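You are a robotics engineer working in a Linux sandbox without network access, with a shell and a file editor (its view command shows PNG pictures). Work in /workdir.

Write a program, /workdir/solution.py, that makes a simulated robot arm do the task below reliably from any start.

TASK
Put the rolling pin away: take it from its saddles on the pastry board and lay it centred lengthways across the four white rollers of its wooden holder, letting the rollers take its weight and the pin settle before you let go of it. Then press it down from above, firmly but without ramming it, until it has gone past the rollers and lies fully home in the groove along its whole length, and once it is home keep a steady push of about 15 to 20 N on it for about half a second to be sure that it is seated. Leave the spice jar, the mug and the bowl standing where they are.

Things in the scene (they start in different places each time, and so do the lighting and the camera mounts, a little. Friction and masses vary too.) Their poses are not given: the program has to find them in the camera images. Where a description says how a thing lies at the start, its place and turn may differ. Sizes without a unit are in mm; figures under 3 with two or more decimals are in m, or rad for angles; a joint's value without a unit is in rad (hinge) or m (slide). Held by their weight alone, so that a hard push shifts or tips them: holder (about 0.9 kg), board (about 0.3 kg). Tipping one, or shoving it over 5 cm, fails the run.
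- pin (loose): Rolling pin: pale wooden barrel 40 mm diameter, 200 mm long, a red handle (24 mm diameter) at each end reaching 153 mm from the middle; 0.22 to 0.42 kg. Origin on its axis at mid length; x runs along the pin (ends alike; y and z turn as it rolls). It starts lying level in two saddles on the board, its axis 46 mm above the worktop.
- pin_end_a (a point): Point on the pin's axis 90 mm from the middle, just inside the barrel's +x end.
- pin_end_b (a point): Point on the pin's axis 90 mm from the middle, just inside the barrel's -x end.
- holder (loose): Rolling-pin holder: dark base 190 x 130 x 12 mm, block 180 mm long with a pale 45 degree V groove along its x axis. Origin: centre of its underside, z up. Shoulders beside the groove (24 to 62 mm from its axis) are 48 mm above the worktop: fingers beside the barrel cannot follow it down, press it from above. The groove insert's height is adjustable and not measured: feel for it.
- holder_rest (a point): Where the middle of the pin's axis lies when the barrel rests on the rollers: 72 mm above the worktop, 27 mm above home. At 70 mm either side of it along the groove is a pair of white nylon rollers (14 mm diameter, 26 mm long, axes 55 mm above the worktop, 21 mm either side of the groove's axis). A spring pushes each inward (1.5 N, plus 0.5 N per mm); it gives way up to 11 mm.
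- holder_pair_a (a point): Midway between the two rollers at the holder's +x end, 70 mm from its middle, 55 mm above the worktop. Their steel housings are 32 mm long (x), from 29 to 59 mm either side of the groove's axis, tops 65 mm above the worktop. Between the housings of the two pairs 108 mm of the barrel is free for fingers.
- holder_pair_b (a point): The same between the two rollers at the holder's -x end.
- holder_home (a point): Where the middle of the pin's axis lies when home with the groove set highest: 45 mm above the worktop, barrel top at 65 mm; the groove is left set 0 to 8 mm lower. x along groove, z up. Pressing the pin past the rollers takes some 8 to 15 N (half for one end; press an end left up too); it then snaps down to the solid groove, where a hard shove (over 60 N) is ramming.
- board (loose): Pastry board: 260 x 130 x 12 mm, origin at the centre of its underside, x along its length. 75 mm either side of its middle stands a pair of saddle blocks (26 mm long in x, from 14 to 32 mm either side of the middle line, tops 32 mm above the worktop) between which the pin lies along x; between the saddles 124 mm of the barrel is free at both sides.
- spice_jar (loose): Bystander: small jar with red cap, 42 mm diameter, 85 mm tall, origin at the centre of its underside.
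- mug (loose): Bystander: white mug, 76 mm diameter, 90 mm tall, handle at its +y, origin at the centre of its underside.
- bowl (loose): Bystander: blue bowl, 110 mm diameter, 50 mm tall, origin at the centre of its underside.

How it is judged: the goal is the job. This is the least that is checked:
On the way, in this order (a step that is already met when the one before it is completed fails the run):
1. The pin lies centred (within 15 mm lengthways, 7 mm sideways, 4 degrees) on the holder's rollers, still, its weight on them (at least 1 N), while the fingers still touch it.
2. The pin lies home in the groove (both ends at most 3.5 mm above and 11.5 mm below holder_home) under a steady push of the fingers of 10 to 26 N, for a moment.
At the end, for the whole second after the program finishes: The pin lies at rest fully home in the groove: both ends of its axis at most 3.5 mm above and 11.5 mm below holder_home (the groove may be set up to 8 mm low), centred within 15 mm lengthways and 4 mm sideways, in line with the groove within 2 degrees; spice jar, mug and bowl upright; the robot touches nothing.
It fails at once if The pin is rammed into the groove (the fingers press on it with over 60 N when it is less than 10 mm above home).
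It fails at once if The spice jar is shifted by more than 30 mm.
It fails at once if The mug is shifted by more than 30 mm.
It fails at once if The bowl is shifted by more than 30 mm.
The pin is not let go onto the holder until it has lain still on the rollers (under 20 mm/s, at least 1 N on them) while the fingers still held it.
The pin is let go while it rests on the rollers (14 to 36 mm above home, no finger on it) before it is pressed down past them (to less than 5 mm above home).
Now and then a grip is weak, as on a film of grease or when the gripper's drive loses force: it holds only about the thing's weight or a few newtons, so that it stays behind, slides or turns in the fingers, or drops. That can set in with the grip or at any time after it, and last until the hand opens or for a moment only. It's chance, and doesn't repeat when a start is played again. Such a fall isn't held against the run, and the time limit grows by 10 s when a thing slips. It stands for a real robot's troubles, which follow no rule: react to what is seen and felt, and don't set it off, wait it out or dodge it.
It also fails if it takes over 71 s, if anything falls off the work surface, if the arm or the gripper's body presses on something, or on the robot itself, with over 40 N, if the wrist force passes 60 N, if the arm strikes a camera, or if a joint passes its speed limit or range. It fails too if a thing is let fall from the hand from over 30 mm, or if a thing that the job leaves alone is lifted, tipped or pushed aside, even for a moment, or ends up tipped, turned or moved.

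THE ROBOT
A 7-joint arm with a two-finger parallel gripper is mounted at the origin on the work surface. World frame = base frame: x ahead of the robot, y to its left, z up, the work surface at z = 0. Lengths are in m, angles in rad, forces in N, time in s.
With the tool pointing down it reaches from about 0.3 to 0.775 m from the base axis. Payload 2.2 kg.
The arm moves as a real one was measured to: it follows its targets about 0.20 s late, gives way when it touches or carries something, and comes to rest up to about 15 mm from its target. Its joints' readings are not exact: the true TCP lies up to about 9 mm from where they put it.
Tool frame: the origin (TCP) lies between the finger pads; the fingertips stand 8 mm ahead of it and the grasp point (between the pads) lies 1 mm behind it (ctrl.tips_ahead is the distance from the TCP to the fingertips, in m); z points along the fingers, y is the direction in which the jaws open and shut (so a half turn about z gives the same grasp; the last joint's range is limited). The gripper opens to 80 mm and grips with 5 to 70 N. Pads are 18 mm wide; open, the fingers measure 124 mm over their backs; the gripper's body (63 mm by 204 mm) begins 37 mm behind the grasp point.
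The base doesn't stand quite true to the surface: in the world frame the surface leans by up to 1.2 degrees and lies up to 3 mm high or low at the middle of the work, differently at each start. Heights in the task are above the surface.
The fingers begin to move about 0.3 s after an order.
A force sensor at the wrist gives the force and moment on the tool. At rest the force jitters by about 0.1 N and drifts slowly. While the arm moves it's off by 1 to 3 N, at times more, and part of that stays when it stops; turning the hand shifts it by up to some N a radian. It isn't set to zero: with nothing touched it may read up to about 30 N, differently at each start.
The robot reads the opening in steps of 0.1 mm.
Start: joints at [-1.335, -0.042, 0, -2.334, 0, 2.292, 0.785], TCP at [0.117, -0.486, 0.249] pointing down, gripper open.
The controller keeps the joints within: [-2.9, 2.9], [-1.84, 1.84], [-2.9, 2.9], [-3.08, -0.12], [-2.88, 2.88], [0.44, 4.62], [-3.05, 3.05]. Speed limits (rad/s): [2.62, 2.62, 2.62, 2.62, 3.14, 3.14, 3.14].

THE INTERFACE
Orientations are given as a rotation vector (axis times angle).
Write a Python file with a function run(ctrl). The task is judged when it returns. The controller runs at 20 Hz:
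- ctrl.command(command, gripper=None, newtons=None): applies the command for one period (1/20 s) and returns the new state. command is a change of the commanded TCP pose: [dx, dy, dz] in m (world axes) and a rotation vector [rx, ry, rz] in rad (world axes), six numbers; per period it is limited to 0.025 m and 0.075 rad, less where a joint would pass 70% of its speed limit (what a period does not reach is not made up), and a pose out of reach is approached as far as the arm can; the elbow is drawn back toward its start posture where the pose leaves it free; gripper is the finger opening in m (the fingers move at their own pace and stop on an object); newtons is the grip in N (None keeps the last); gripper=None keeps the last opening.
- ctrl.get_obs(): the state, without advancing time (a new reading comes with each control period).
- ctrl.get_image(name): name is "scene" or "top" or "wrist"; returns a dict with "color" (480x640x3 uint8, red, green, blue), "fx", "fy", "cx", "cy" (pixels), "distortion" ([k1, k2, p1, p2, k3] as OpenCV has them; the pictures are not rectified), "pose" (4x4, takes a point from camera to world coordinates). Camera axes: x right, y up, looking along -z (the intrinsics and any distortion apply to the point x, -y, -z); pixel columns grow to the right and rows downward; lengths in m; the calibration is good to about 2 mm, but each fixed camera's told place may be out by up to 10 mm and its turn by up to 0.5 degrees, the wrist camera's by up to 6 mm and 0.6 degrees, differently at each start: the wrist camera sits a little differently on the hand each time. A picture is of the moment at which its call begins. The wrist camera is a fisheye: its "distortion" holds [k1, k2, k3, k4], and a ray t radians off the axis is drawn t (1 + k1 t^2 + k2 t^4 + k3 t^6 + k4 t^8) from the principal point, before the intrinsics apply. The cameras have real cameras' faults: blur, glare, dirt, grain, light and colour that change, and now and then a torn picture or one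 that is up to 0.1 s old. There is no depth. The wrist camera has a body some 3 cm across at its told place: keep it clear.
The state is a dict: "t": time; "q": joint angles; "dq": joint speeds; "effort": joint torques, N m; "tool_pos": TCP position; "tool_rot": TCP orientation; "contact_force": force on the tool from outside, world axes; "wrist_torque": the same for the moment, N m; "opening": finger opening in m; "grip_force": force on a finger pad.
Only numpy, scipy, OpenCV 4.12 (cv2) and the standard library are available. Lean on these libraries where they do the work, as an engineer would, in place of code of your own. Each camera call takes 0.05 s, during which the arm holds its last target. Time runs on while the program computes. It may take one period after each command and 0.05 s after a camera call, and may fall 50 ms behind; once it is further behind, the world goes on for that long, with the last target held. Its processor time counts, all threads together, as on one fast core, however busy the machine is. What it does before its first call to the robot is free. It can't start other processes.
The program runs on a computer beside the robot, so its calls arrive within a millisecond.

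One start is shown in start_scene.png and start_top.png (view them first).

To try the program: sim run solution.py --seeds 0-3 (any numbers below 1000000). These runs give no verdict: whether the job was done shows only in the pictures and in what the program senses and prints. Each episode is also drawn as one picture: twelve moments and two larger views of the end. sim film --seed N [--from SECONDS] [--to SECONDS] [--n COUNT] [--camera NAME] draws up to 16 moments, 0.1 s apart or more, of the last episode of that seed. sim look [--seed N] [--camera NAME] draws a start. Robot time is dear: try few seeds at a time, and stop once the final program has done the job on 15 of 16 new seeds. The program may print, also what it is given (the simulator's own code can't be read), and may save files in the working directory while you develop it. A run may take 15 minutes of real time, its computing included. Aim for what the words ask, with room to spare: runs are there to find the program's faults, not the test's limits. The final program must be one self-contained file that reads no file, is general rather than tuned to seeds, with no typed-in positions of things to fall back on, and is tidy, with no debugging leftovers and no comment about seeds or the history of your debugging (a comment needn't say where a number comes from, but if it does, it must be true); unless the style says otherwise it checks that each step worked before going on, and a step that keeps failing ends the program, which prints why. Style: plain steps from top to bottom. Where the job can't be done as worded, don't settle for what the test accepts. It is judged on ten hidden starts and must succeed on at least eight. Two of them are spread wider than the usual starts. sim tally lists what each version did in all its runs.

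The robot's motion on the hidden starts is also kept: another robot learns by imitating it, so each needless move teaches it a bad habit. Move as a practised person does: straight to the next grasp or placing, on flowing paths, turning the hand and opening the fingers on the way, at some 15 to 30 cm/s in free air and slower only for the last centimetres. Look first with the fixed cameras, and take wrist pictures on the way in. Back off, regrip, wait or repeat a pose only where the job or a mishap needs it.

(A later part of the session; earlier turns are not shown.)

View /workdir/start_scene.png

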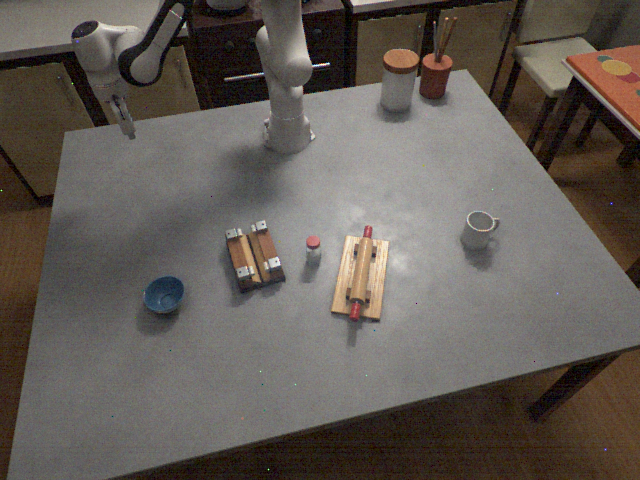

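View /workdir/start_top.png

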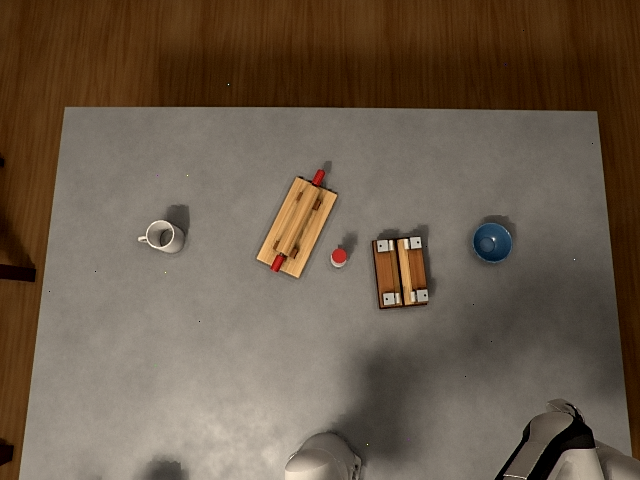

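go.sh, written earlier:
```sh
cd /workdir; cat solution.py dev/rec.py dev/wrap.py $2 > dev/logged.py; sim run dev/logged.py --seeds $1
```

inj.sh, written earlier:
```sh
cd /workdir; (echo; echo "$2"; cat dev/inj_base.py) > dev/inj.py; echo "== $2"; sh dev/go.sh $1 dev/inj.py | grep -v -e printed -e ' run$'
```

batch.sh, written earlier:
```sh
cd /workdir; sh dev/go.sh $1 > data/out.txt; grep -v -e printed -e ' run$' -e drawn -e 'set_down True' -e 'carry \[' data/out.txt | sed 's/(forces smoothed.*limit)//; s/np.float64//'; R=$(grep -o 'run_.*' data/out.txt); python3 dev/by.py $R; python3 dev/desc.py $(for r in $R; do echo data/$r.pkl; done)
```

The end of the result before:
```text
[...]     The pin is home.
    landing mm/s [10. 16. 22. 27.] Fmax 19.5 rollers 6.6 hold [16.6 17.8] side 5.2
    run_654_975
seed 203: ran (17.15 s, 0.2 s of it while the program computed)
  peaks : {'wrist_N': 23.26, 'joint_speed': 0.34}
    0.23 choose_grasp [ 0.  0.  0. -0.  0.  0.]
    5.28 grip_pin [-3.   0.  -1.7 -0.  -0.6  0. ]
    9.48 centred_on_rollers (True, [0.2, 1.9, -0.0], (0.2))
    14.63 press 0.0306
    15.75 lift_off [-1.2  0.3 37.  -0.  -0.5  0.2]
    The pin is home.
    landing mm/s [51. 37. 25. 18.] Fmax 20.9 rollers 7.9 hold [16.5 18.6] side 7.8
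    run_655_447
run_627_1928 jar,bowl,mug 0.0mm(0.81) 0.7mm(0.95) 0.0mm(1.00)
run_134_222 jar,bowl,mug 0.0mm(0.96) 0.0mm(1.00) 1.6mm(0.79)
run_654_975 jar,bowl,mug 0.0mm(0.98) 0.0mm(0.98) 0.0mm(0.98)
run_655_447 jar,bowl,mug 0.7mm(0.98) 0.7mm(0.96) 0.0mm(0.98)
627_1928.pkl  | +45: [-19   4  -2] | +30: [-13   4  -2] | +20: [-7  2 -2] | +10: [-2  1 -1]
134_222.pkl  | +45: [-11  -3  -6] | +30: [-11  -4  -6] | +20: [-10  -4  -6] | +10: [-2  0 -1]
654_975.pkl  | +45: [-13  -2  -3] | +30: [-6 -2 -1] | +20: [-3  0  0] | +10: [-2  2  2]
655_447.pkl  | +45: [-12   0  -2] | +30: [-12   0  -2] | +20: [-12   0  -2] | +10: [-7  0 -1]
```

```bash
cd /workdir; PYTHONPATH=dev python3 - <<'E'
from ed import edit
edit('''        profile = np.einsum("nsc,nc->ns", picture.log_colour(pixels[:, None] + steps[:, None] * normal[:, None]), weights)
''','''        colours = picture.log_colour(pixels[:, None] + steps[:, None] * normal[:, None])
        profile = np.einsum("nsc,nc->ns", colours, weights)
''',
'''    misses = np.r_[on_holder[:3, 3] / MM, relative(scene.holder, scene.pin)[0, 3] / MM, np.degrees(heading_of(on_holder))]
''','''    from_middle = relative(scene.holder, scene.pin)[0, 3]
    misses = np.r_[on_holder[:3, 3] / MM, from_middle / MM, np.degrees(heading_of(on_holder))]
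''',
"    Corners are (point, rounding distance). The hand turns between the first corner and the last.","    Corners are (point, rounding distance). With corners, the hand does not turn near either end.",
'''    """A camera image with its geometry; frame has OpenCV's camera axes."""''','''    """A camera image with its geometry; frame is the camera's pose, with OpenCV's camera axes."""''')
E
md5sum solution.py; for r in 300-303 304-307; do sh dev/batch.sh $r | grep -v -e 'pkl' -e grip_pin; done
```

```text
3028a132af18c269950849b2305dedcb  solution.py
seed 300: ran (16.35 s, 0.15 s of it while the program computed)
  peaks : {'wrist_N': 21.84, 'joint_speed': 0.22}
    0.23 choose_grasp [ 0.  0.  0. -0.  0.  0.]
    8.68 centred_on_rollers (True, [2.2, -0.1, 0.0], (0.1))
    13.82 press 0.0272
    14.95 lift_off [ 1.   0.1 38.7  0.  -1.7  0.3]
    The pin is home.
    landing mm/s [82. 73. 52. 22.] Fmax 19.8 rollers 7.4 hold [16.3 18.8] side 7.3
    run_1310_115
seed 301: ran (16.08 s, 0.13 s of it while the program computed)
  peaks : {'wrist_N': 22.01, 'joint_speed': 0.46}
    0.22 choose_grasp [ 0.  0.  0. -0.  0.  0.]
    8.37 centred_on_rollers (True, [-1.0, 0.6, 0.0], (-0.0))
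    13.57 press 0.0312
    14.68 lift_off [ 2.3  0.4 41.4  0.1  0.3 -0.1]
    The pin is home.
    landing mm/s [10.  6.  7. 11.] Fmax 18.9 rollers 7.2 hold [15.7 17.6] side 7.2
    run_153_775
seed 302: ran (16.59 s, 0.14 s of it while the program computed)
  peaks : {'wrist_N': 20.92, 'joint_speed': 0.3}
    0.22 choose_grasp [ 0.  0.  0. -0.  0.  0.]
    8.52 centred_on_rollers (True, [0.8, 1.1, 0.0], (0.6))
    14.07 press 0.0304
    15.19 lift_off [-2.5 -0.5 44.  -0.1  0.4  0.3]
    The pin is home.
    landing mm/s [11. 17. 22. 25.] Fmax 19.8 rollers 5.1 hold [17.3 18.6] side 4.2
    run_563_332
seed 303: ran (16.53 s, 0.13 s of it while the program computed)
  peaks : {'wrist_N': 21.46, 'joint_speed': 0.23}
    0.22 choose_grasp [ 0.  0.  0. -0.  0.  0.]
    8.47 centred_on_rollers (True, [0.9, 1.3, 0.0], (-0.1))
    14.02 press 0.031
    15.13 lift_off [-1.4 -2.7 38.3 -0.  -0.9  1.6]
    The pin is home.
    landing mm/s [ 3.  2.  6. 12.] Fmax 19.2 rollers 7.4 hold [16.4 18.2] side 6.1
    run_614_507
run_1310_115 jar,bowl,mug 0.7mm(0.91) 1.4mm(0.96) 1.6mm(0.71)
run_153_775 jar,bowl,mug 0.0mm(0.99) 0.0mm(0.99) 0.0mm(0.96)
run_563_332 jar,bowl,mug 0.7mm(0.89) 1.0mm(0.96) 1.4mm(0.59)
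run_614_507 jar,bowl,mug 0.7mm(0.91) 0.0mm(1.00) 1.0mm(0.82)
seed 304: ran (17.49 s, 0.19 s of it while the program computed)
  peaks : {'wrist_N': 20.72, 'joint_speed': 0.31}
    0.23 choose_grasp [ 0.  0.  0. -0.  0.  0.]
    9.57 centred_on_rollers (True, [0.1, 0.7, 0.0], (-0.0))
    14.97 press 0.0322
    16.09 lift_off [ 1.6  1.6 36.   0.  -1.  -0.4]
    The pin is home.
    landing mm/s [14. 16. 19. 14.] Fmax 19.4 rollers 7.0 hold [17.2 18.2] side 5.0
    run_528_247
seed 305: ran (15.99 s, 0.19 s of it while the program computed)
  peaks : {'wrist_N': 20.08, 'joint_speed': 0.26}
    0.23 choose_grasp [ 0.  0.  0. -0.  0.  0.]
    8.62 centred_on_rollers (True, [1.4, -0.1, 0.0], (0.2))
    13.47 press 0.0319
    14.59 lift_off [ 2.3 -0.4 36.8  0.  -1.   0.2]
    The pin is home.
    landing mm/s [24. 29. 32. 34.] Fmax 18.2 rollers 6.2 hold [15.6 18.2] side 7.7
    run_1208_1728
seed 306: ran (15.84 s, 0.14 s of it while the program computed)
  peaks : {'wrist_N': 18.57, 'joint_speed': 0.32}
    0.23 choose_grasp [ 0.  0.  0. -0.  0.  0.]
    8.68 centred_on_rollers (True, [0.1, -0.5, 0.0], (0.2))
    13.32 press 0.0274
    14.44 lift_off [ 1.6 -0.9 46.9  0.  -0.   0.1]
    The pin is home.
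    landing mm/s [17.  5.  2.  4.] Fmax 16.3 rollers 4.8 hold [14.6 16.3] side 5.7
    run_654_1579
seed 307: ran (18.09 s, 0.14 s of it while the program computed)
  peaks : {'wrist_N': 21.57, 'joint_speed': 0.25}
    0.23 choose_grasp [ 0.  0.  0. -0.  0.  0.]
    10.43 centred_on_rollers (True, [1.8, 2.0, 0.0], (0.2))
    15.57 press 0.0252
    16.69 lift_off [ 0.8 -0.6 38.1 -0.1 -0.6  0.2]
    The pin is home.
    landing mm/s [ 9. 12. 17. 22.] Fmax 19.7 rollers 4.8 hold [17.  18.3] side 4.5
    run_811_352
run_528_247 jar,bowl,mug 0.0mm(0.99) 0.7mm(0.98) 0.0mm(0.99)
run_1208_1728 jar,bowl,mug 0.0mm(1.00) 0.0mm(1.00) 1.0mm(0.92)
run_654_1579 jar,bowl,mug 1.0mm(0.90) 0.0mm(0.98) 0.7mm(0.84)
run_811_352 jar,bowl,mug 2.2mm(0.79) 1.0mm(0.95) 0.0mm(0.99)
```

```bash
cd /workdir; for r in 308-311 312-315; do sh dev/batch.sh $r | grep -v -e 'pkl' -e grip_pin; done; ls -t pics | head -4
```

```text
seed 308: ran (15.04 s, 0.14 s of it while the program computed)
  peaks : {'wrist_N': 22.29, 'joint_speed': 0.23}
    0.23 choose_grasp [ 0.  0.  0. -0.  0.  0.]
    7.47 centred_on_rollers (True, [1.0, 1.2, 0.0], (0.9))
    12.53 press 0.0312
    13.64 lift_off [-1.1 -1.8 36.9 -0.  -2.1  1.3]
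    The pin is home.
    landing mm/s [24. 11.  5.  5.] Fmax 20.1 rollers 6.7 hold [16.5 17.8] side 6.9
    run_2025_355
seed 309: ran (16.24 s, 0.14 s of it while the program computed)
  peaks : {'wrist_N': 19.06, 'joint_speed': 0.28}
    0.23 choose_grasp [ 0.  0.  0. -0.  0.  0.]
    8.78 centred_on_rollers (True, [-1.2, -0.6, 0.0], (-0.1))
    13.68 press 0.0308
    14.84 lift_off [ 0.7 -0.3 31.1 -0.  -0.   0.4]
    The pin is home.
    landing mm/s [26. 28. 30. 31.] Fmax 17.8 rollers 4.7 hold [15.9 17.5] side 5.4
    run_1095_1496
seed 310: ran (17.88 s, 0.18 s of it while the program computed)
  peaks : {'wrist_N': 20.27, 'joint_speed': 0.23}
    0.22 choose_grasp [ 0.  0.  0. 12.  0.  0.]
    10.52 centred_on_rollers (True, [1.4, 2.6, 0.0], (0.4))
    15.37 press 0.0262
    16.48 lift_off [ 2.7  1.  36.1 -0.  -0.8  0.1]
    The pin is home.
    landing mm/s [ 1.  3.  9. 14.] Fmax 17.7 rollers 5.6 hold [14.8 17.7] side 6.6
    run_863_217
seed 311: ran (18.77 s, 0.12 s of it while the program computed)
  peaks : {'wrist_N': 21.56, 'joint_speed': 0.25}
    A bystander is close to the holder's end: laying the pin 6 mm off centre.
    0.21 choose_grasp [0. 0. 0. 6. 0. 0.]
    10.86 centred_on_rollers (True, [-0.5, 1.2, 0.0], (0.3))
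    16.26 press 0.0287
    17.37 lift_off [ 1.1  0.2 47.7  0.  -0.3 -0.1]
    The pin is home.
    landing mm/s [74. 62. 40. 11.] Fmax 18.7 rollers 6.3 hold [15.7 17.5] side 6.2
    run_83_39
run_2025_355 jar,bowl,mug 0.7mm(0.92) 0.0mm(0.99) 0.0mm(0.99)
run_1095_1496 jar,bowl,mug 0.0mm(0.99) 1.0mm(0.97) 0.0mm(1.00)
run_863_217 jar,bowl,mug 0.7mm(0.94) 0.7mm(0.98) 0.0mm(0.96)
run_83_39 jar,bowl,mug 22.6mm(0.28) 0.0mm(1.00) 0.0mm(1.00)
seed 312: ran (16.68 s, 0.13 s of it while the program computed)
  peaks : {'wrist_N': 22.08, 'joint_speed': 0.46}
    0.22 choose_grasp [  0.   0.   0. -12.   0.   0.]
    8.57 centred_on_rollers (True, [-1.0, -0.7, 0.0], (0.0))
    14.17 press 0.0342
    15.28 lift_off [-1.4  1.1 40.8  0.  -0.3 -0.1]
    The pin is home.
    landing mm/s [29. 32. 33. 32.] Fmax 20.7 rollers 7.7 hold [17.4 18.6] side 4.8
    run_628_32
seed 313: ran (17.04 s, 0.14 s of it while the program computed)
  peaks : {'wrist_N': 22.13, 'joint_speed': 0.3}
    0.23 choose_grasp [ 0.  0.  0. -0.  0.  0.]
    9.38 centred_on_rollers (True, [0.8, 1.0, 0.0], (-0.1))
    14.53 press 0.0351
    15.64 lift_off [ 3.8 -0.3 34.8 -0.  -2.1  0.1]
    The pin is home.
    landing mm/s [ 8.  7. 10. 14.] Fmax 20.0 rollers 7.7 hold [16.6 18. ] side 7.7
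    run_282_1257
seed 314: ran (14.68 s, 0.13 s of it while the program computed)
  peaks : {'wrist_N': 18.95, 'joint_speed': 0.24}
    0.22 choose_grasp [ 0.  0.  0. -0.  0.  0.]
    7.42 centred_on_rollers (True, [0.1, 0.2, 0.0], (0.1))
    12.12 press 0.0264
    13.28 lift_off [-2.3  0.4 43.6  0.1 -1.9  0.4]
    The pin is home.
    landing mm/s [41. 23. 12.  7.] Fmax 17.7 rollers 6.0 hold [15.5 17.5] side 6.2
    run_643_852
seed 315: ran (15.68 s, 0.13 s of it while the program computed)
  peaks : {'wrist_N': 22.67, 'joint_speed': 0.28}
    0.22 choose_grasp [ 0.  0.  0. -0.  0.  0.]
    8.02 centred_on_rollers (True, [0.2, 0.3, 0.0], (-0.3))
    13.17 press 0.033
    14.28 lift_off [ 3.6 -0.7 33.   0.  -0.8 -0. ]
    The pin is home.
    landing mm/s [19. 25. 28. 30.] Fmax 20.6 rollers 7.1 hold [16.6 18.3] side 7.6
    run_1080_681
run_628_32 jar,bowl,mug 0.0mm(0.98) 0.7mm(0.96) 0.0mm(1.00)
run_282_1257 jar,bowl,mug 0.7mm(0.87) 0.0mm(1.00) 0.7mm(0.92)
run_643_852 jar,bowl,mug 0.7mm(0.97) 0.0mm(0.92) 0.0mm(0.99)
run_1080_681 jar,bowl,mug 1.4mm(0.95) 0.0mm(1.00) 0.0mm(1.00)
film_64_315.png
film_64_314.png
film_64_313.png
film_64_312.png
```

```bash
cd /workdir; sim film --seed 311 --from 7.5 --to 18.5 --n 12 --camera wrist; python3 - <<'E'
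import sys,pickle; sys.path.insert(0,'dev'); sys.path.insert(0,'.')
from draw import *; import solution as S
d=pickle.load(open('data/run_83_39.pkl','rb'))
_,_,a,(b,t),B,_,_=[n for n in d['notes'] if n[1]=='zz'][0]
t0=d['ims'][0][2]; print(B[0],six([n for n in d['notes'] if n[1]=='holder'][0][3]))
o=[]
for p,q in((a,b),(t0,t)):
    u,v=S.Picture(p).project(np.array([[*B[0][0],.06]]))[0].astype(int)
    o+=[cv2.resize(x['color'][v-45:v+45,u-45:u+45],None,fx=4,fy=4,interpolation=cv2.INTER_CUBIC) for x in(p,q)]
cv2.imwrite('data/o.png',np.hstack(o)[:,:,::-1])
E
ls -t pics | head -1; ls pics/*_311.png
```

View /workdir/data/o.png

```text
picture: /workdir/pics/part_3_311.png
(array([ 0.435, -0.039]), 0.021, 0.085) [609.9 -54.9   0.    0.    0.  -15.1]
part_3_311.png
pics/film_60_311.png
pics/part_3_311.png
```

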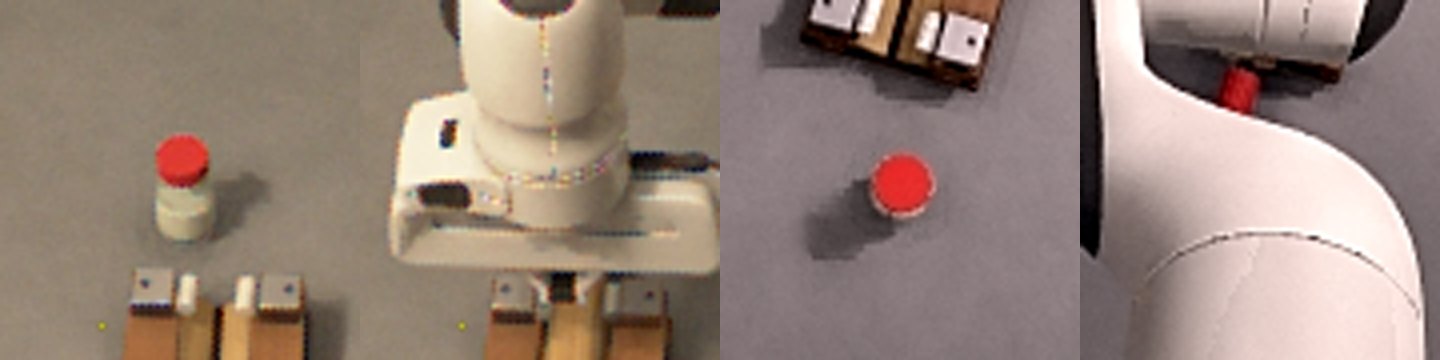

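```bash
cd /workdir; cat > dev/aside.py <<'E'

_ph=press_home
def press_home(arm,scene):
    _ph(arm,scene); arm.back_off(.1); Move(arm,[],level([.4,-.4,.3],-.7)@HAND_DOWN).complete(); arm.wait(.4)
E
sh dev/go.sh 311 dev/aside.py | grep -e centred -e lift_off -e home -e ran; python3 dev/by.py run_83_39; sh dev/inj.sh 6 "MODE='drop';T0=0.9" | grep -v -e carry -e set_down; python3 dev/by.py run_510_145; sim run solution.py --seeds 316; md5sum solution.py; sim tally | tail -8; sed -n 1,60p solution.py
```

```text
seed 311: ran (21.87 s, 0.12 s of it while the program computed)
    10.90 centred_on_rollers (True, [-0.9, 0.9, 0.0], np.float64(0.2))
    17.27 lift_off [ 0.1  0.5 49.   0.   0.6 -0.2]
    The pin is home.
run_83_39 jar,bowl,mug 1.0mm(0.99) 0.0mm(1.00) 0.0mm(1.00)
== MODE='drop';T0=0.9
seed 6: ran (21.98 s, 0.33 s of it while the program computed)
  peaks (forces smoothed over 0.04 s; joint_speed as a share of its limit): {'wrist_N': 19.82, 'joint_speed': 0.54}
    0.21 choose_grasp [ 0.  0.  0. -0.  0.  0.]
    4.91 grip_pin [-3.7  0.  -1.6 -0.  -0.2  0. ]
    The pin slipped out of the fingers.
    8.57 find_again (array([521., -83.,  28.]), array([ 1.  , -0.09,  0.01]))
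    8.57 choose_grasp [-40.   0.   0. -25.   0.   0.]
    11.27 grip_pin [37.2  0.   2.3 -0.  -0.4  0. ]
    14.77 centred_on_rollers (True, [3.5, -1.2, 0.0], np.float64(-0.1))
    19.47 press 0.0334
    20.58 lift_off [14.2  0.  35.4 -0.  -1.2  0.3]
    The pin is home.
    landing mm/s [22. 18. 17. 17.] Fmax 17.5 rollers 6.1 hold [15.6 17.5] side 7.6
    run_510_145
seed 6 drawn, picture: /workdir/pics/film_66_6.png
run_510_145 jar,bowl,mug 6.3mm(0.98) 0.0mm(0.97) 0.0mm(0.99)
seed 316: ran (16.92 s, 0.12 s of it while the program computed)
  peaks (forces smoothed over 0.04 s; joint_speed as a share of its limit): {'wrist_N': 21.6, 'joint_speed': 0.33}
  printed:
    The pin is home.
seed 316 drawn, picture: /workdir/pics/film_67_316.png
1 run
3028a132af18c269950849b2305dedcb  solution.py
version 20, dev/logged.py: 1 runs, on seeds 7; peak wrist force 22 N, highest fall 35 mm, largest shift of a thing to be left alone 3 mm
version 21, dev/logged.py: 1 runs, on seeds 9; peak wrist force 23 N, highest fall 2 mm, largest shift of a thing to be left alone 18 mm
version 22, dev/logged.py: 4 runs, on seeds 9,1006-1008; peak wrist force 23 N, highest fall 2 mm, largest shift of a thing to be left alone 6 mm
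version 23, dev/logged.py: 4 runs, on seeds 200-203; peak wrist force 23 N, highest fall 2 mm, largest shift of a thing to be left alone 3 mm
version 24, dev/logged.py: 16 runs, on seeds 300-315; peak wrist force 23 N, highest fall 2 mm, largest shift of a thing to be left alone 8 mm
version 25, dev/logged.py: 1 runs, on seeds 311; peak wrist force 22 N, highest fall 1 mm, largest shift of a thing to be left alone 2 mm
version 26, dev/logged.py: 1 runs, on seeds 6; peak wrist force 20 N, highest fall 34 mm, largest shift of a thing to be left alone 6 mm
version 27, solution.py as it stands: 1 runs, on seeds 316; peak wrist force 22 N, highest fall 1 mm, largest shift of a thing to be left alone 1 mm
"""Lay the rolling pin on the rollers of its holder, then press it home.

The fixed cameras give a first fix of everything on the worktop. On the way in, the wrist
camera refines it by fitting outlines of simple solid models to colour edges. Laying down
and pressing are done by feel. Lengths are in m unless marked; poses are 4x4 matrices.
"""
import itertools

import cv2
import numpy as np
from scipy.optimize import least_squares
from scipy.spatial.transform import Rotation

cv2.setNumThreads(1)

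MM = 0.001
UP = np.array([0.0, 0.0, 1.0])

PIN_RADIUS = 20 * MM
HANDLE_SPACING = 262 * MM       # between the middles of the two red handles
SADDLE_HEIGHT = 46 * MM         # heights of the pin's axis above the worktop
REST_HEIGHT = 72 * MM
HOME_HEIGHT = 45 * MM
CARRY_HEIGHT = 155 * MM

REACH = 0.76
PERIOD = 0.05
LAG = 0.2                       # the arm follows its targets this late
SPEED = 0.28
ACCELERATION = 0.7
TURN_RATE = 0.9
CLOSING_RATE = 2.0
TRIM_GAIN = 0.14                # per period
DEADBAND = np.repeat([0.4 * MM, 0.002], 3)
MAX_TRIM = np.repeat([25 * MM, 0.06], 3)
ARM_STIFFNESS = 600             # vertically, N/m
SIDEWAYS_GIVE = 3 * MM          # per second and newton
LOOK_INTERVAL = 0.2

GRIP_FORCE = 50
PICK_OPENING = 68 * MM
NARROW_OPENING = 56 * MM
FINGER_ROOM = 43 * MM           # gripped further from its middle, the fingers would meet the housings
LAY_GAP = 7 * MM                # the hand goes by feel from this far above the expected touch
PRESS_GAP = 8 * MM
LAY_CREEP = 2 * MM              # the soft arm creeps outward as the pin's weight comes off it
MAX_DODGE = 10 * MM
SEATING_PUSH = 18


class Failed(Exception):
    """A step cannot be done; the message says why."""


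# ---------------------------------------------------------------- poses

def pose(position=(0, 0, 0), rotvec=(0, 0, 0)):
    result = np.eye(4)
    result[:3, :3] = cv2.Rodrigues(np.array(rotvec, float))[0]
    result[:3, 3] = position
```

```bash
cd /workdir; sim tally | cut -c1-170; python3 - <<'E'
import sys,pickle; sys.path.insert(0,'dev'); sys.path.insert(0,'.')
from draw import *; import solution as S
for f in '1310_115 153_775 563_332 614_507 528_247 1208_1728 654_1579 811_352 2025_355 1095_1496 863_217 83_39 628_32 282_1257 643_852 1080_681'.split():
    d=pickle.load(open('data/run_%s.pkl'%f,'rb')); N=d['notes']
    _,_,a,(b,t),B,_,_=[n for n in N if n[1]=='zz'][0]
    H=[n[3] for n in N if n[1]=='holder']; b0=[n[3] for n in N if n[1]=='board'][0]
    r=[]
    for im in (a,b):
        p=S.Picture(im); T,s=S.fit_outline(p,b0,S.BOARD,[],(20,20,0,0,0,5),(12,6,3,3)); r.append((T,s))
    print(f,'holder',six(S.relative(S.median_pose(H[-5:-1]),H[-1]))[[0,1,5]],'board',six(S.relative(r[0][0],r[1][0]))[[0,1,5]],round(r[0][1],2),round(r[1][1],2))
E
python3 dev/notes.py data/run_510_145.pkl | awk '{t=substr($3,2)+0; if (t>10) print}' | cut -c1-125; python3 dev/pl2.py 510_145
```

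View /workdir/data/p.png

```text
versions 1-15: 34 runs
version 16, dev/logged.py: 1 runs, on seeds 10; peak wrist force 22 N, highest fall 1 mm, largest shift of a thing to be left alone 3 mm
version 17, dev/logged.py: 1 runs, on seeds 7; peak wrist force 17 N, highest fall 91 mm, largest shift of a thing to be left alone 3 mm
version 18, dev/logged.py: 1 runs, on seeds 11; peak wrist force 20 N, highest fall 64 mm, largest shift of a thing to be left alone 32 mm
version 19, dev/logged.py: 1 runs, on seeds 7; peak wrist force 21 N, highest fall 2 mm, largest shift of a thing to be left alone 3 mm
version 20, dev/logged.py: 1 runs, on seeds 7; peak wrist force 22 N, highest fall 35 mm, largest shift of a thing to be left alone 3 mm
version 21, dev/logged.py: 1 runs, on seeds 9; peak wrist force 23 N, highest fall 2 mm, largest shift of a thing to be left alone 18 mm
version 22, dev/logged.py: 4 runs, on seeds 9,1006-1008; peak wrist force 23 N, highest fall 2 mm, largest shift of a thing to be left alone 6 mm
version 23, dev/logged.py: 4 runs, on seeds 200-203; peak wrist force 23 N, highest fall 2 mm, largest shift of a thing to be left alone 3 mm
version 24, dev/logged.py: 16 runs, on seeds 300-315; peak wrist force 23 N, highest fall 2 mm, largest shift of a thing to be left alone 8 mm
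version 25, dev/logged.py: 1 runs, on seeds 311; peak wrist force 22 N, highest fall 1 mm, largest shift of a thing to be left alone 2 mm
version 26, dev/logged.py: 1 runs, on seeds 6; peak wrist force 20 N, highest fall 34 mm, largest shift of a thing to be left alone 6 mm
version 27, solution.py as it stands: 1 runs, on seeds 316; peak wrist force 22 N, highest fall 1 mm, largest shift of a thing to be left alone 1 mm
1310_115 holder [ 4.9  0.5 -0.1] board [-0.3 -0.1 -0.7] 0.95 0.94
153_775 holder [ 3.6  2.4 -0.6] board [ 1.  -3.7 -0.9] 0.88 0.87
563_332 holder [ 3.6 -1.1 -1.1] board [ 0.7 -5.  -1.2] 0.82 0.85
614_507 holder [ 5.9 -0.9 -1.1] board [ 0.3 -3.  -0.6] 0.89 0.88
528_247 holder [ 4.1 -2.5  0.2] board [ 0.2 -0.3 -0.7] 0.85 0.84
1208_1728 holder [ 1.1 -0.1 -0.7] board [-0.5 -3.2 -0.4] 0.86 0.85
654_1579 holder [ 3.   0.9 -0.5] board [ 1.1 -4.5 -0.9] 0.87 0.95
811_352 holder [ 2.3 -3.4  0.3] board [ 5.4 -1.1 -0.1] 0.85 0.82
2025_355 holder [ 5.7 -0.8 -0.7] board [ 1.2 -2.5 -0.4] 0.85 0.86
1095_1496 holder [ 0.4 -1.2 -0.4] board [-0.2  0.7 -0.7] 0.81 0.8
863_217 holder [ 2.5 -4.3 -0. ] board [ 0.3 -1.5  0.1] 0.86 0.88
83_39 holder [ 6.9 -0.6  0.2] board [ 0.9  0.2 -0.8] 0.87 0.89
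628_32 holder [ 3.4 -3.1  0. ] board [ 0.6  2.  -0.6] 0.8 0.89
282_1257 holder [ 0.1 -1.   0.4] board [-0.6 -0.2 -0.2] 0.91 0.97
643_852 holder [ 6.7  0.1 -0.8] board [ 1.6 -3.6 -0.1] 0.89 0.97
1080_681 holder [ 0.7 -0.1 -0.1] board [ 0.5 -1.3 -0.7] 0.89 0.93
holder 26 t11.87 z58 [ 593.1 -166.1   11.8    0.    -0.2   -6.1] 0.38  24ms
holder 27 t12.07 z109 [ 594.5 -167.2    8.6    0.3   -0.1   -5.9] 0.47  24ms
holder 28 t12.27 z144 [ 597.7 -175.     2.6    0.     0.    -5.4] 0.60  28ms
holder 29 t12.47 z159 [ 600.5 -175.3    6.6    0.1   -0.1   -5.4] 0.57  27ms
holder 30 t12.67 z159 [ 593.9 -174.4   11.1   -0.     0.    -4.6] 0.65  20ms
holder 31 t12.87 z136 [ 597.6 -176.4    3.5    0.     0.1   -5.7] 0.74  19ms
holder 32 t13.07 z113 [ 594.8 -175.8    3.4    0.1   -0.    -5.7] 0.69  24ms
holder 33 t13.27 z101 [ 594.5 -175.7    3.7    0.    -0.1   -5.7] 0.71  20ms
holder 34 t14.72 z84 [ 593.8 -175.1    3.6    0.1   -0.1   -5.7] 0.81  20ms
holder 35 t20.47 z157 [ 595.5 -176.4    4.1    0.    -0.    -5.7] 0.63  20ms
pin 24 t10.02 z95 [522.7 -76.8  25.2   0.    1.2  -5.2] 0.91 [ 55.8 -28.5  62.5  24.7   0.3  -0.2] 15ms
pin 25 t10.22 z73 [523.6 -76.3  25.4  -0.    2.1  -5.5] 0.98 [ 48.6 -25.   39.5  25.4  -0.9  -0.9] 15ms
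pin 26 t11.87 z58 [526.8 -80.2  56.7 -25.7  -5.9  -2.6] 0.96 [33.  -1.1  0.7 -0.   6.9 -0.1] 18ms
pin 27 t12.07 z109 [532.8 -80.1 107.  -22.3  -7.   -2.8] 0.78 [33.  -1.2  1.7 -0.   7.6 -0.3] 16ms
pin 28 t12.27 z144 [532.3 -93.7 142.3 -15.   -6.9  -4.3] 0.81 [32.5 -1.1  1.4 -0.   7.3 -0.1] 12ms
pin 29 t12.47 z159 [ 535.3 -120.5  155.4   -6.3   -3.8   -5.9] 0.74 [32.2 -1.1  1.6 -0.   7.2 -0.1] 14ms
pin 30 t12.67 z159 [ 554.  -153.3  155.7   -1.9   -2.2   -6.2] 0.68 [31.7 -0.9  1.   0.   7.1  0. ] 14ms
pin 31 t12.87 z136 [ 569.8 -166.3  130.6   -1.1   -1.3   -5.9] 0.67 [31.9 -0.9  1.6  0.   7.5  0.1] 14ms
pin 32 t13.07 z113 [ 578.8 -166.3  107.8   -0.7   -0.6   -5.4] 0.56 [31.5 -0.1  1.1 -0.   8.1 -0. ] 14ms
pin 33 t13.27 z101 [ 589.1 -167.4   95.8   -0.4    0.8   -5.1] 0.67 [32.  -0.7  0.9 -0.   6.9 -0.3] 15ms
pin 34 t14.72 z84 [ 597.2 -177.1   80.     0.3   -2.8   -5.8] 0.58 [31.1 -0.1  0.3 -0.   9.8 -0.1] 15ms
pin 35 t20.47 z157 [ 609.6 -177.8   39.5   -0.    -1.2   -5.4] 0.92 [ 18.3   2.9 117.8  -0.2   0.8  -0.2] 14ms
pin 35 t20.47 z157 [ 608.  -177.8   58.4    0.1   10.1   -5.3] 0.71 [ 16.9   3.   98.9  -0.1 -10.5  -0.3] 20ms
pin 35 t20.47 z157 [ 608.8 -178.4   42.8   -0.1   -0.5   -5.1] 0.92 [ 17.6   3.6 114.5  -0.3   0.1  -0.5] 16ms
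```

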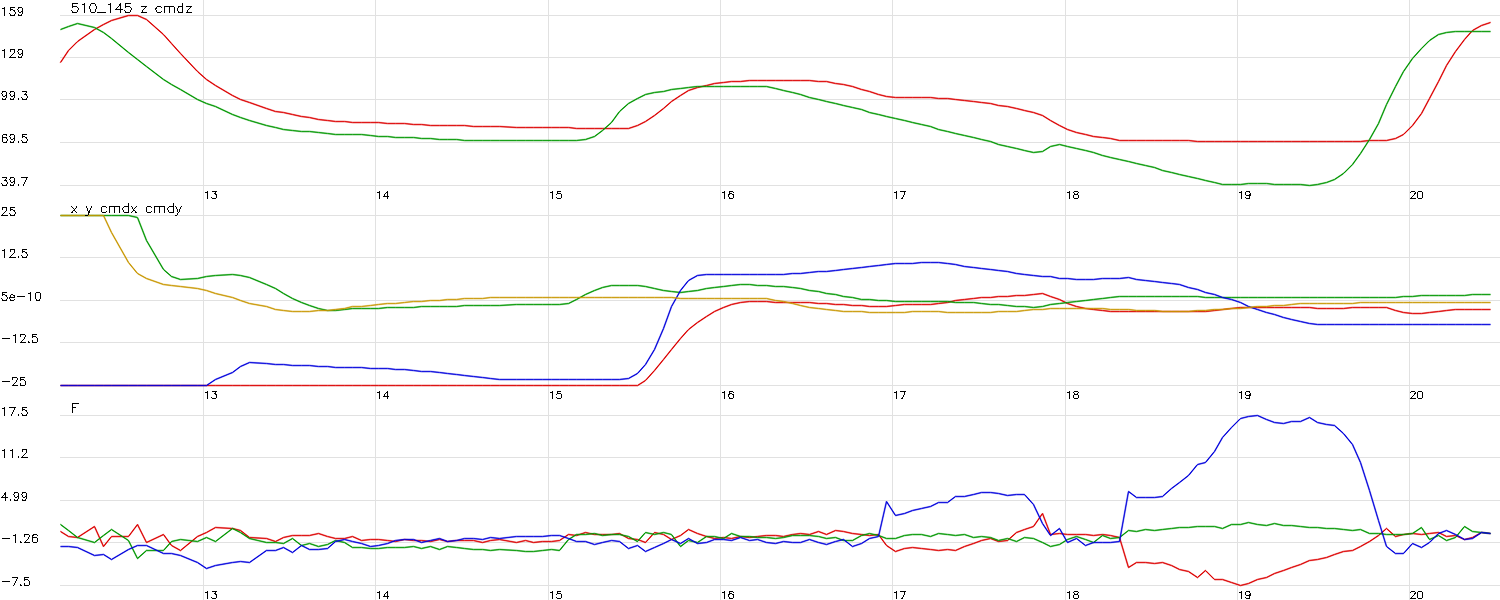

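```bash
cd /workdir; python3 - <<'E'
import sys,pickle; sys.path.insert(0,'dev'); sys.path.insert(0,'.')
from plot import *; import solution as S
out=[]
for f in '563_332 654_1579 811_352 643_852'.split():
    d=pickle.load(open('data/run_%s.pkl'%f,'rb')); L=d['log']
    g=lambda k:np.array([l[3][k] for l in L]); t=g('t'); P=g('tool_pos'); tg=t[g('grip_force')>30][0]
    H=S.median_pose([n[3] for n in d['notes'] if n[1]=='pin' and d['ims'][n[0]][1]['t']<tg][-5:])
    cmd=d['ims'][0][1]['tool_pos']+np.cumsum([l[0][:3] for l in L],0)
    m=(t>tg-1.3)&(t<tg+.75); Hi=np.linalg.inv(H); p=S.apply(Hi,P)*1e3; c=S.apply(Hi,cmd)*1e3
    F=(g('contact_force')-g('contact_force')[m][15])@H[:3,:3]
    out+=[(f+' x y z cmdx cmdy',t[m]-tg,np.clip(np.c_[p,c[:,:2]][m],-15,15)),('F',t[m]-tg,F[m])]
plot(out,'data/p.png',H=200,W=1100)
E
```

View /workdir/data/p.png

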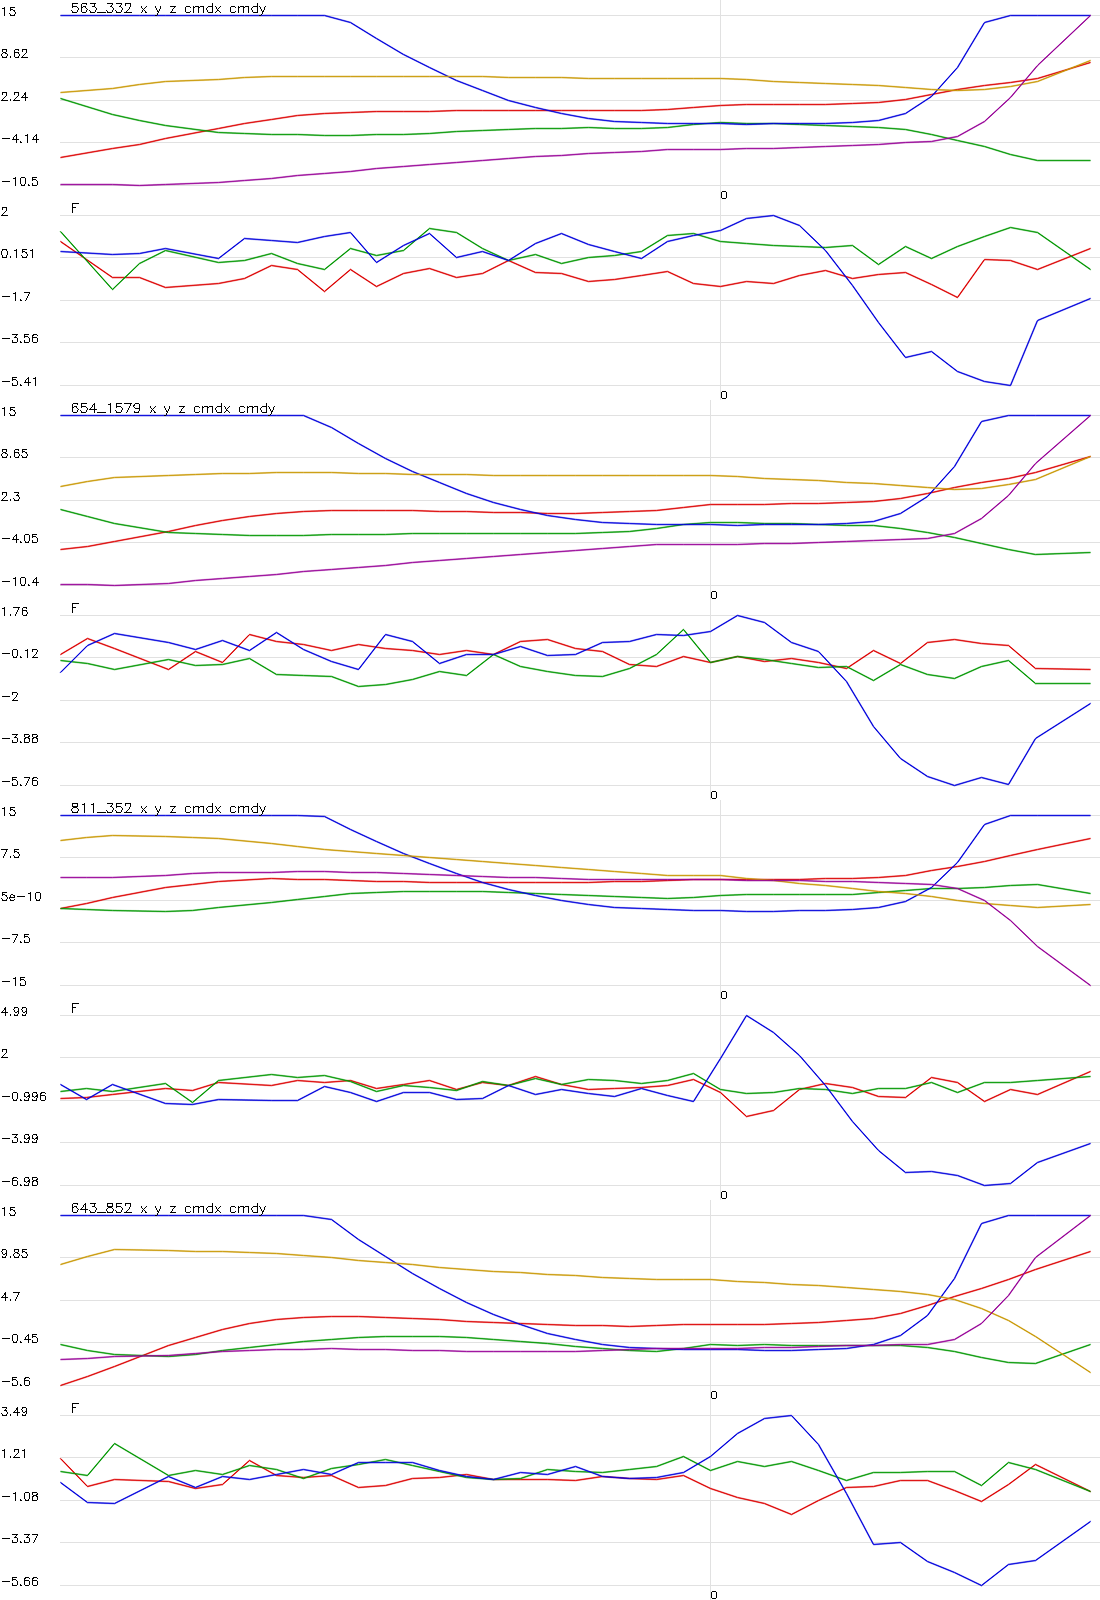

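```bash
cd /workdir; PYTHONPATH=dev python3 - <<'E'
from ed import edit
edit("FINGER_ROOM = 43 * MM           # gripped further from its middle, the fingers would meet the housings",
"MIDDLE_GRIP = 30 * MM           # gripped further from its middle, the pin is hard to lay true",
"abs(shift) * MM > FINGER_ROOM","abs(shift) * MM > MIDDLE_GRIP",
"abs(grip.held[0, 3]) > FINGER_ROOM + 5 * MM","abs(grip.held[0, 3]) > MIDDLE_GRIP + 4 * MM",
"A pin that could only be gripped near an end goes","A pin that could only be gripped far from its middle goes",
'''        fits = [scene.sight_pin(picture, raised(scene.holder, height * MM) @ pose(rotvec=(0, slant, 0)))
                for height, slant in ((41, 0), (57, 0.18), (57, -0.18))]''',
'''        fits = [scene.sight_pin(picture, raised(scene.holder, HOME_HEIGHT + rise * MM) @ pose(rotvec=(0, slant, 0)))
                for rise, slant in ((-4, 0), (12, 0.18), (12, -0.18))]      # home, or either end up''')
E
awk 'length>120' solution.py; for n in $(grep -oE '^[A-Z_]+ =' solution.py | tr -d ' ='); do [ $(grep -cw $n solution.py) -lt 2 ] && echo unused $n; done
sh dev/inj.sh 6 "MODE='drop';T0=0.9" | grep -v -e carry -e set_down; sim run solution.py --seeds 320-323; sim tally | tail -2
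```

```text
== MODE='drop';T0=0.9
seed 6: ran (30.11 s, 0.31 s of it while the program computed)
  peaks (forces smoothed over 0.04 s; joint_speed as a share of its limit): {'wrist_N': 20.34, 'joint_speed': 0.3}
    0.20 choose_grasp [ 0.  0.  0. -0.  0.  0.]
    4.90 grip_pin [-1.7  0.  -1.9 -0.  -0.2  0. ]
    The pin slipped out of the fingers.
    8.59 find_again (array([540., -86.,  26.]), array([ 0.99, -0.11, -0.01]))
    8.59 choose_grasp [-70.   0.   0.  -0.   0.   0.]
    10.99 grip_pin [68.3  0.  -1.7 -0.   0.2  0. ]
    16.64 find_again (array([538., 157.,  52.]), array([0.98, 0.2 , 0.  ]))
    16.64 choose_grasp [ 0.  0.  0. -0.  0.  0.]
    18.44 grip_pin [-1.7  0.  -1.  -0.   0.1  0. ]
    22.39 centred_on_rollers (True, [0.5, 0.9, 0.0], np.float64(-0.6))
    27.59 press 0.032
    28.71 lift_off [ 1.   1.7 33.8  0.  -0.9 -0.4]
    The pin is home.
    landing mm/s [23. 26. 28. 17.] Fmax 18.4 rollers 8.7 hold [16.  17.7] side 7.1
    run_510_145
seed 6 drawn, picture: /workdir/pics/film_68_6.png
seed 320: ran (15.14 s, 0.14 s of it while the program computed)
  peaks (forces smoothed over 0.04 s; joint_speed as a share of its limit): {'wrist_N': 18.9, 'joint_speed': 0.24}
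  printed:
    The pin is home.
seed 321: ran (15.62 s, 0.17 s of it while the program computed)
  peaks (forces smoothed over 0.04 s; joint_speed as a share of its limit): {'wrist_N': 21.16, 'joint_speed': 0.24}
  printed:
    The pin is home.
seed 322: ran (15.68 s, 0.13 s of it while the program computed)
  peaks (forces smoothed over 0.04 s; joint_speed as a share of its limit): {'wrist_N': 20.8, 'joint_speed': 0.22}
  printed:
    The pin is home.
seed 323: ran (15.97 s, 0.12 s of it while the program computed)
  peaks (forces smoothed over 0.04 s; joint_speed as a share of its limit): {'wrist_N': 22.22, 'joint_speed': 0.24}
  printed:
    The pin is home.
seed 320 drawn, picture: /workdir/pics/film_72_320.png
seed 321 drawn, picture: /workdir/pics/film_72_321.png
seed 322 drawn, picture: /workdir/pics/film_72_322.png
seed 323 drawn, picture: /workdir/pics/film_72_323.png
4 run
version 28, dev/logged.py: 1 runs, on seeds 6; peak wrist force 20 N, highest fall 56 mm, largest shift of a thing to be left alone 6 mm
version 29, solution.py as it stands: 4 runs, on seeds 320-323; peak wrist force 22 N, highest fall 2 mm, largest shift of a thing to be left alone 4 mm
```

View /workdir/pics/film_72_323.png

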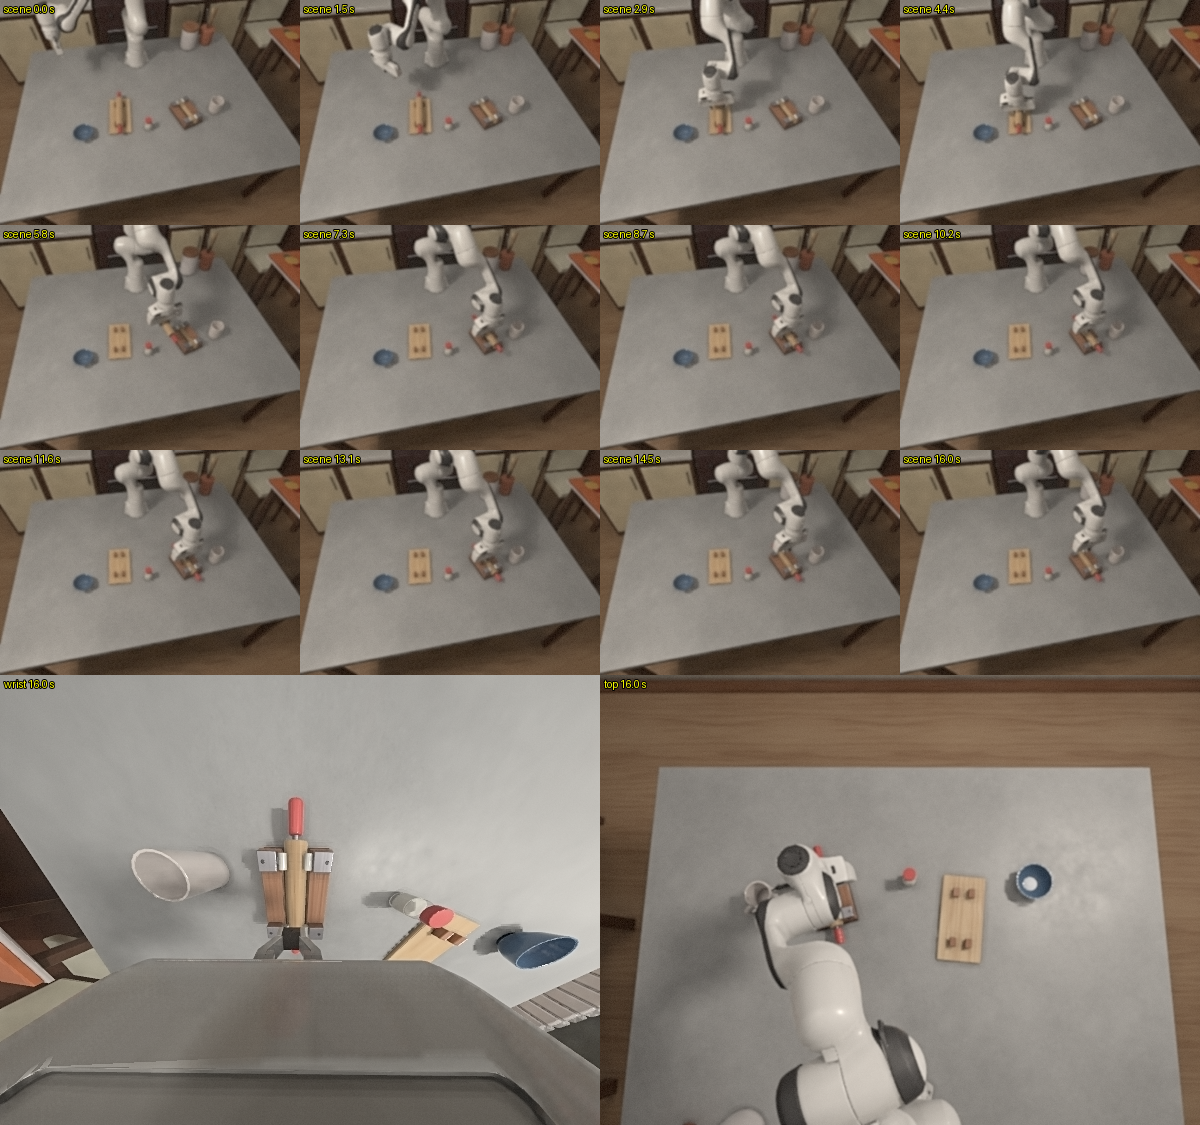

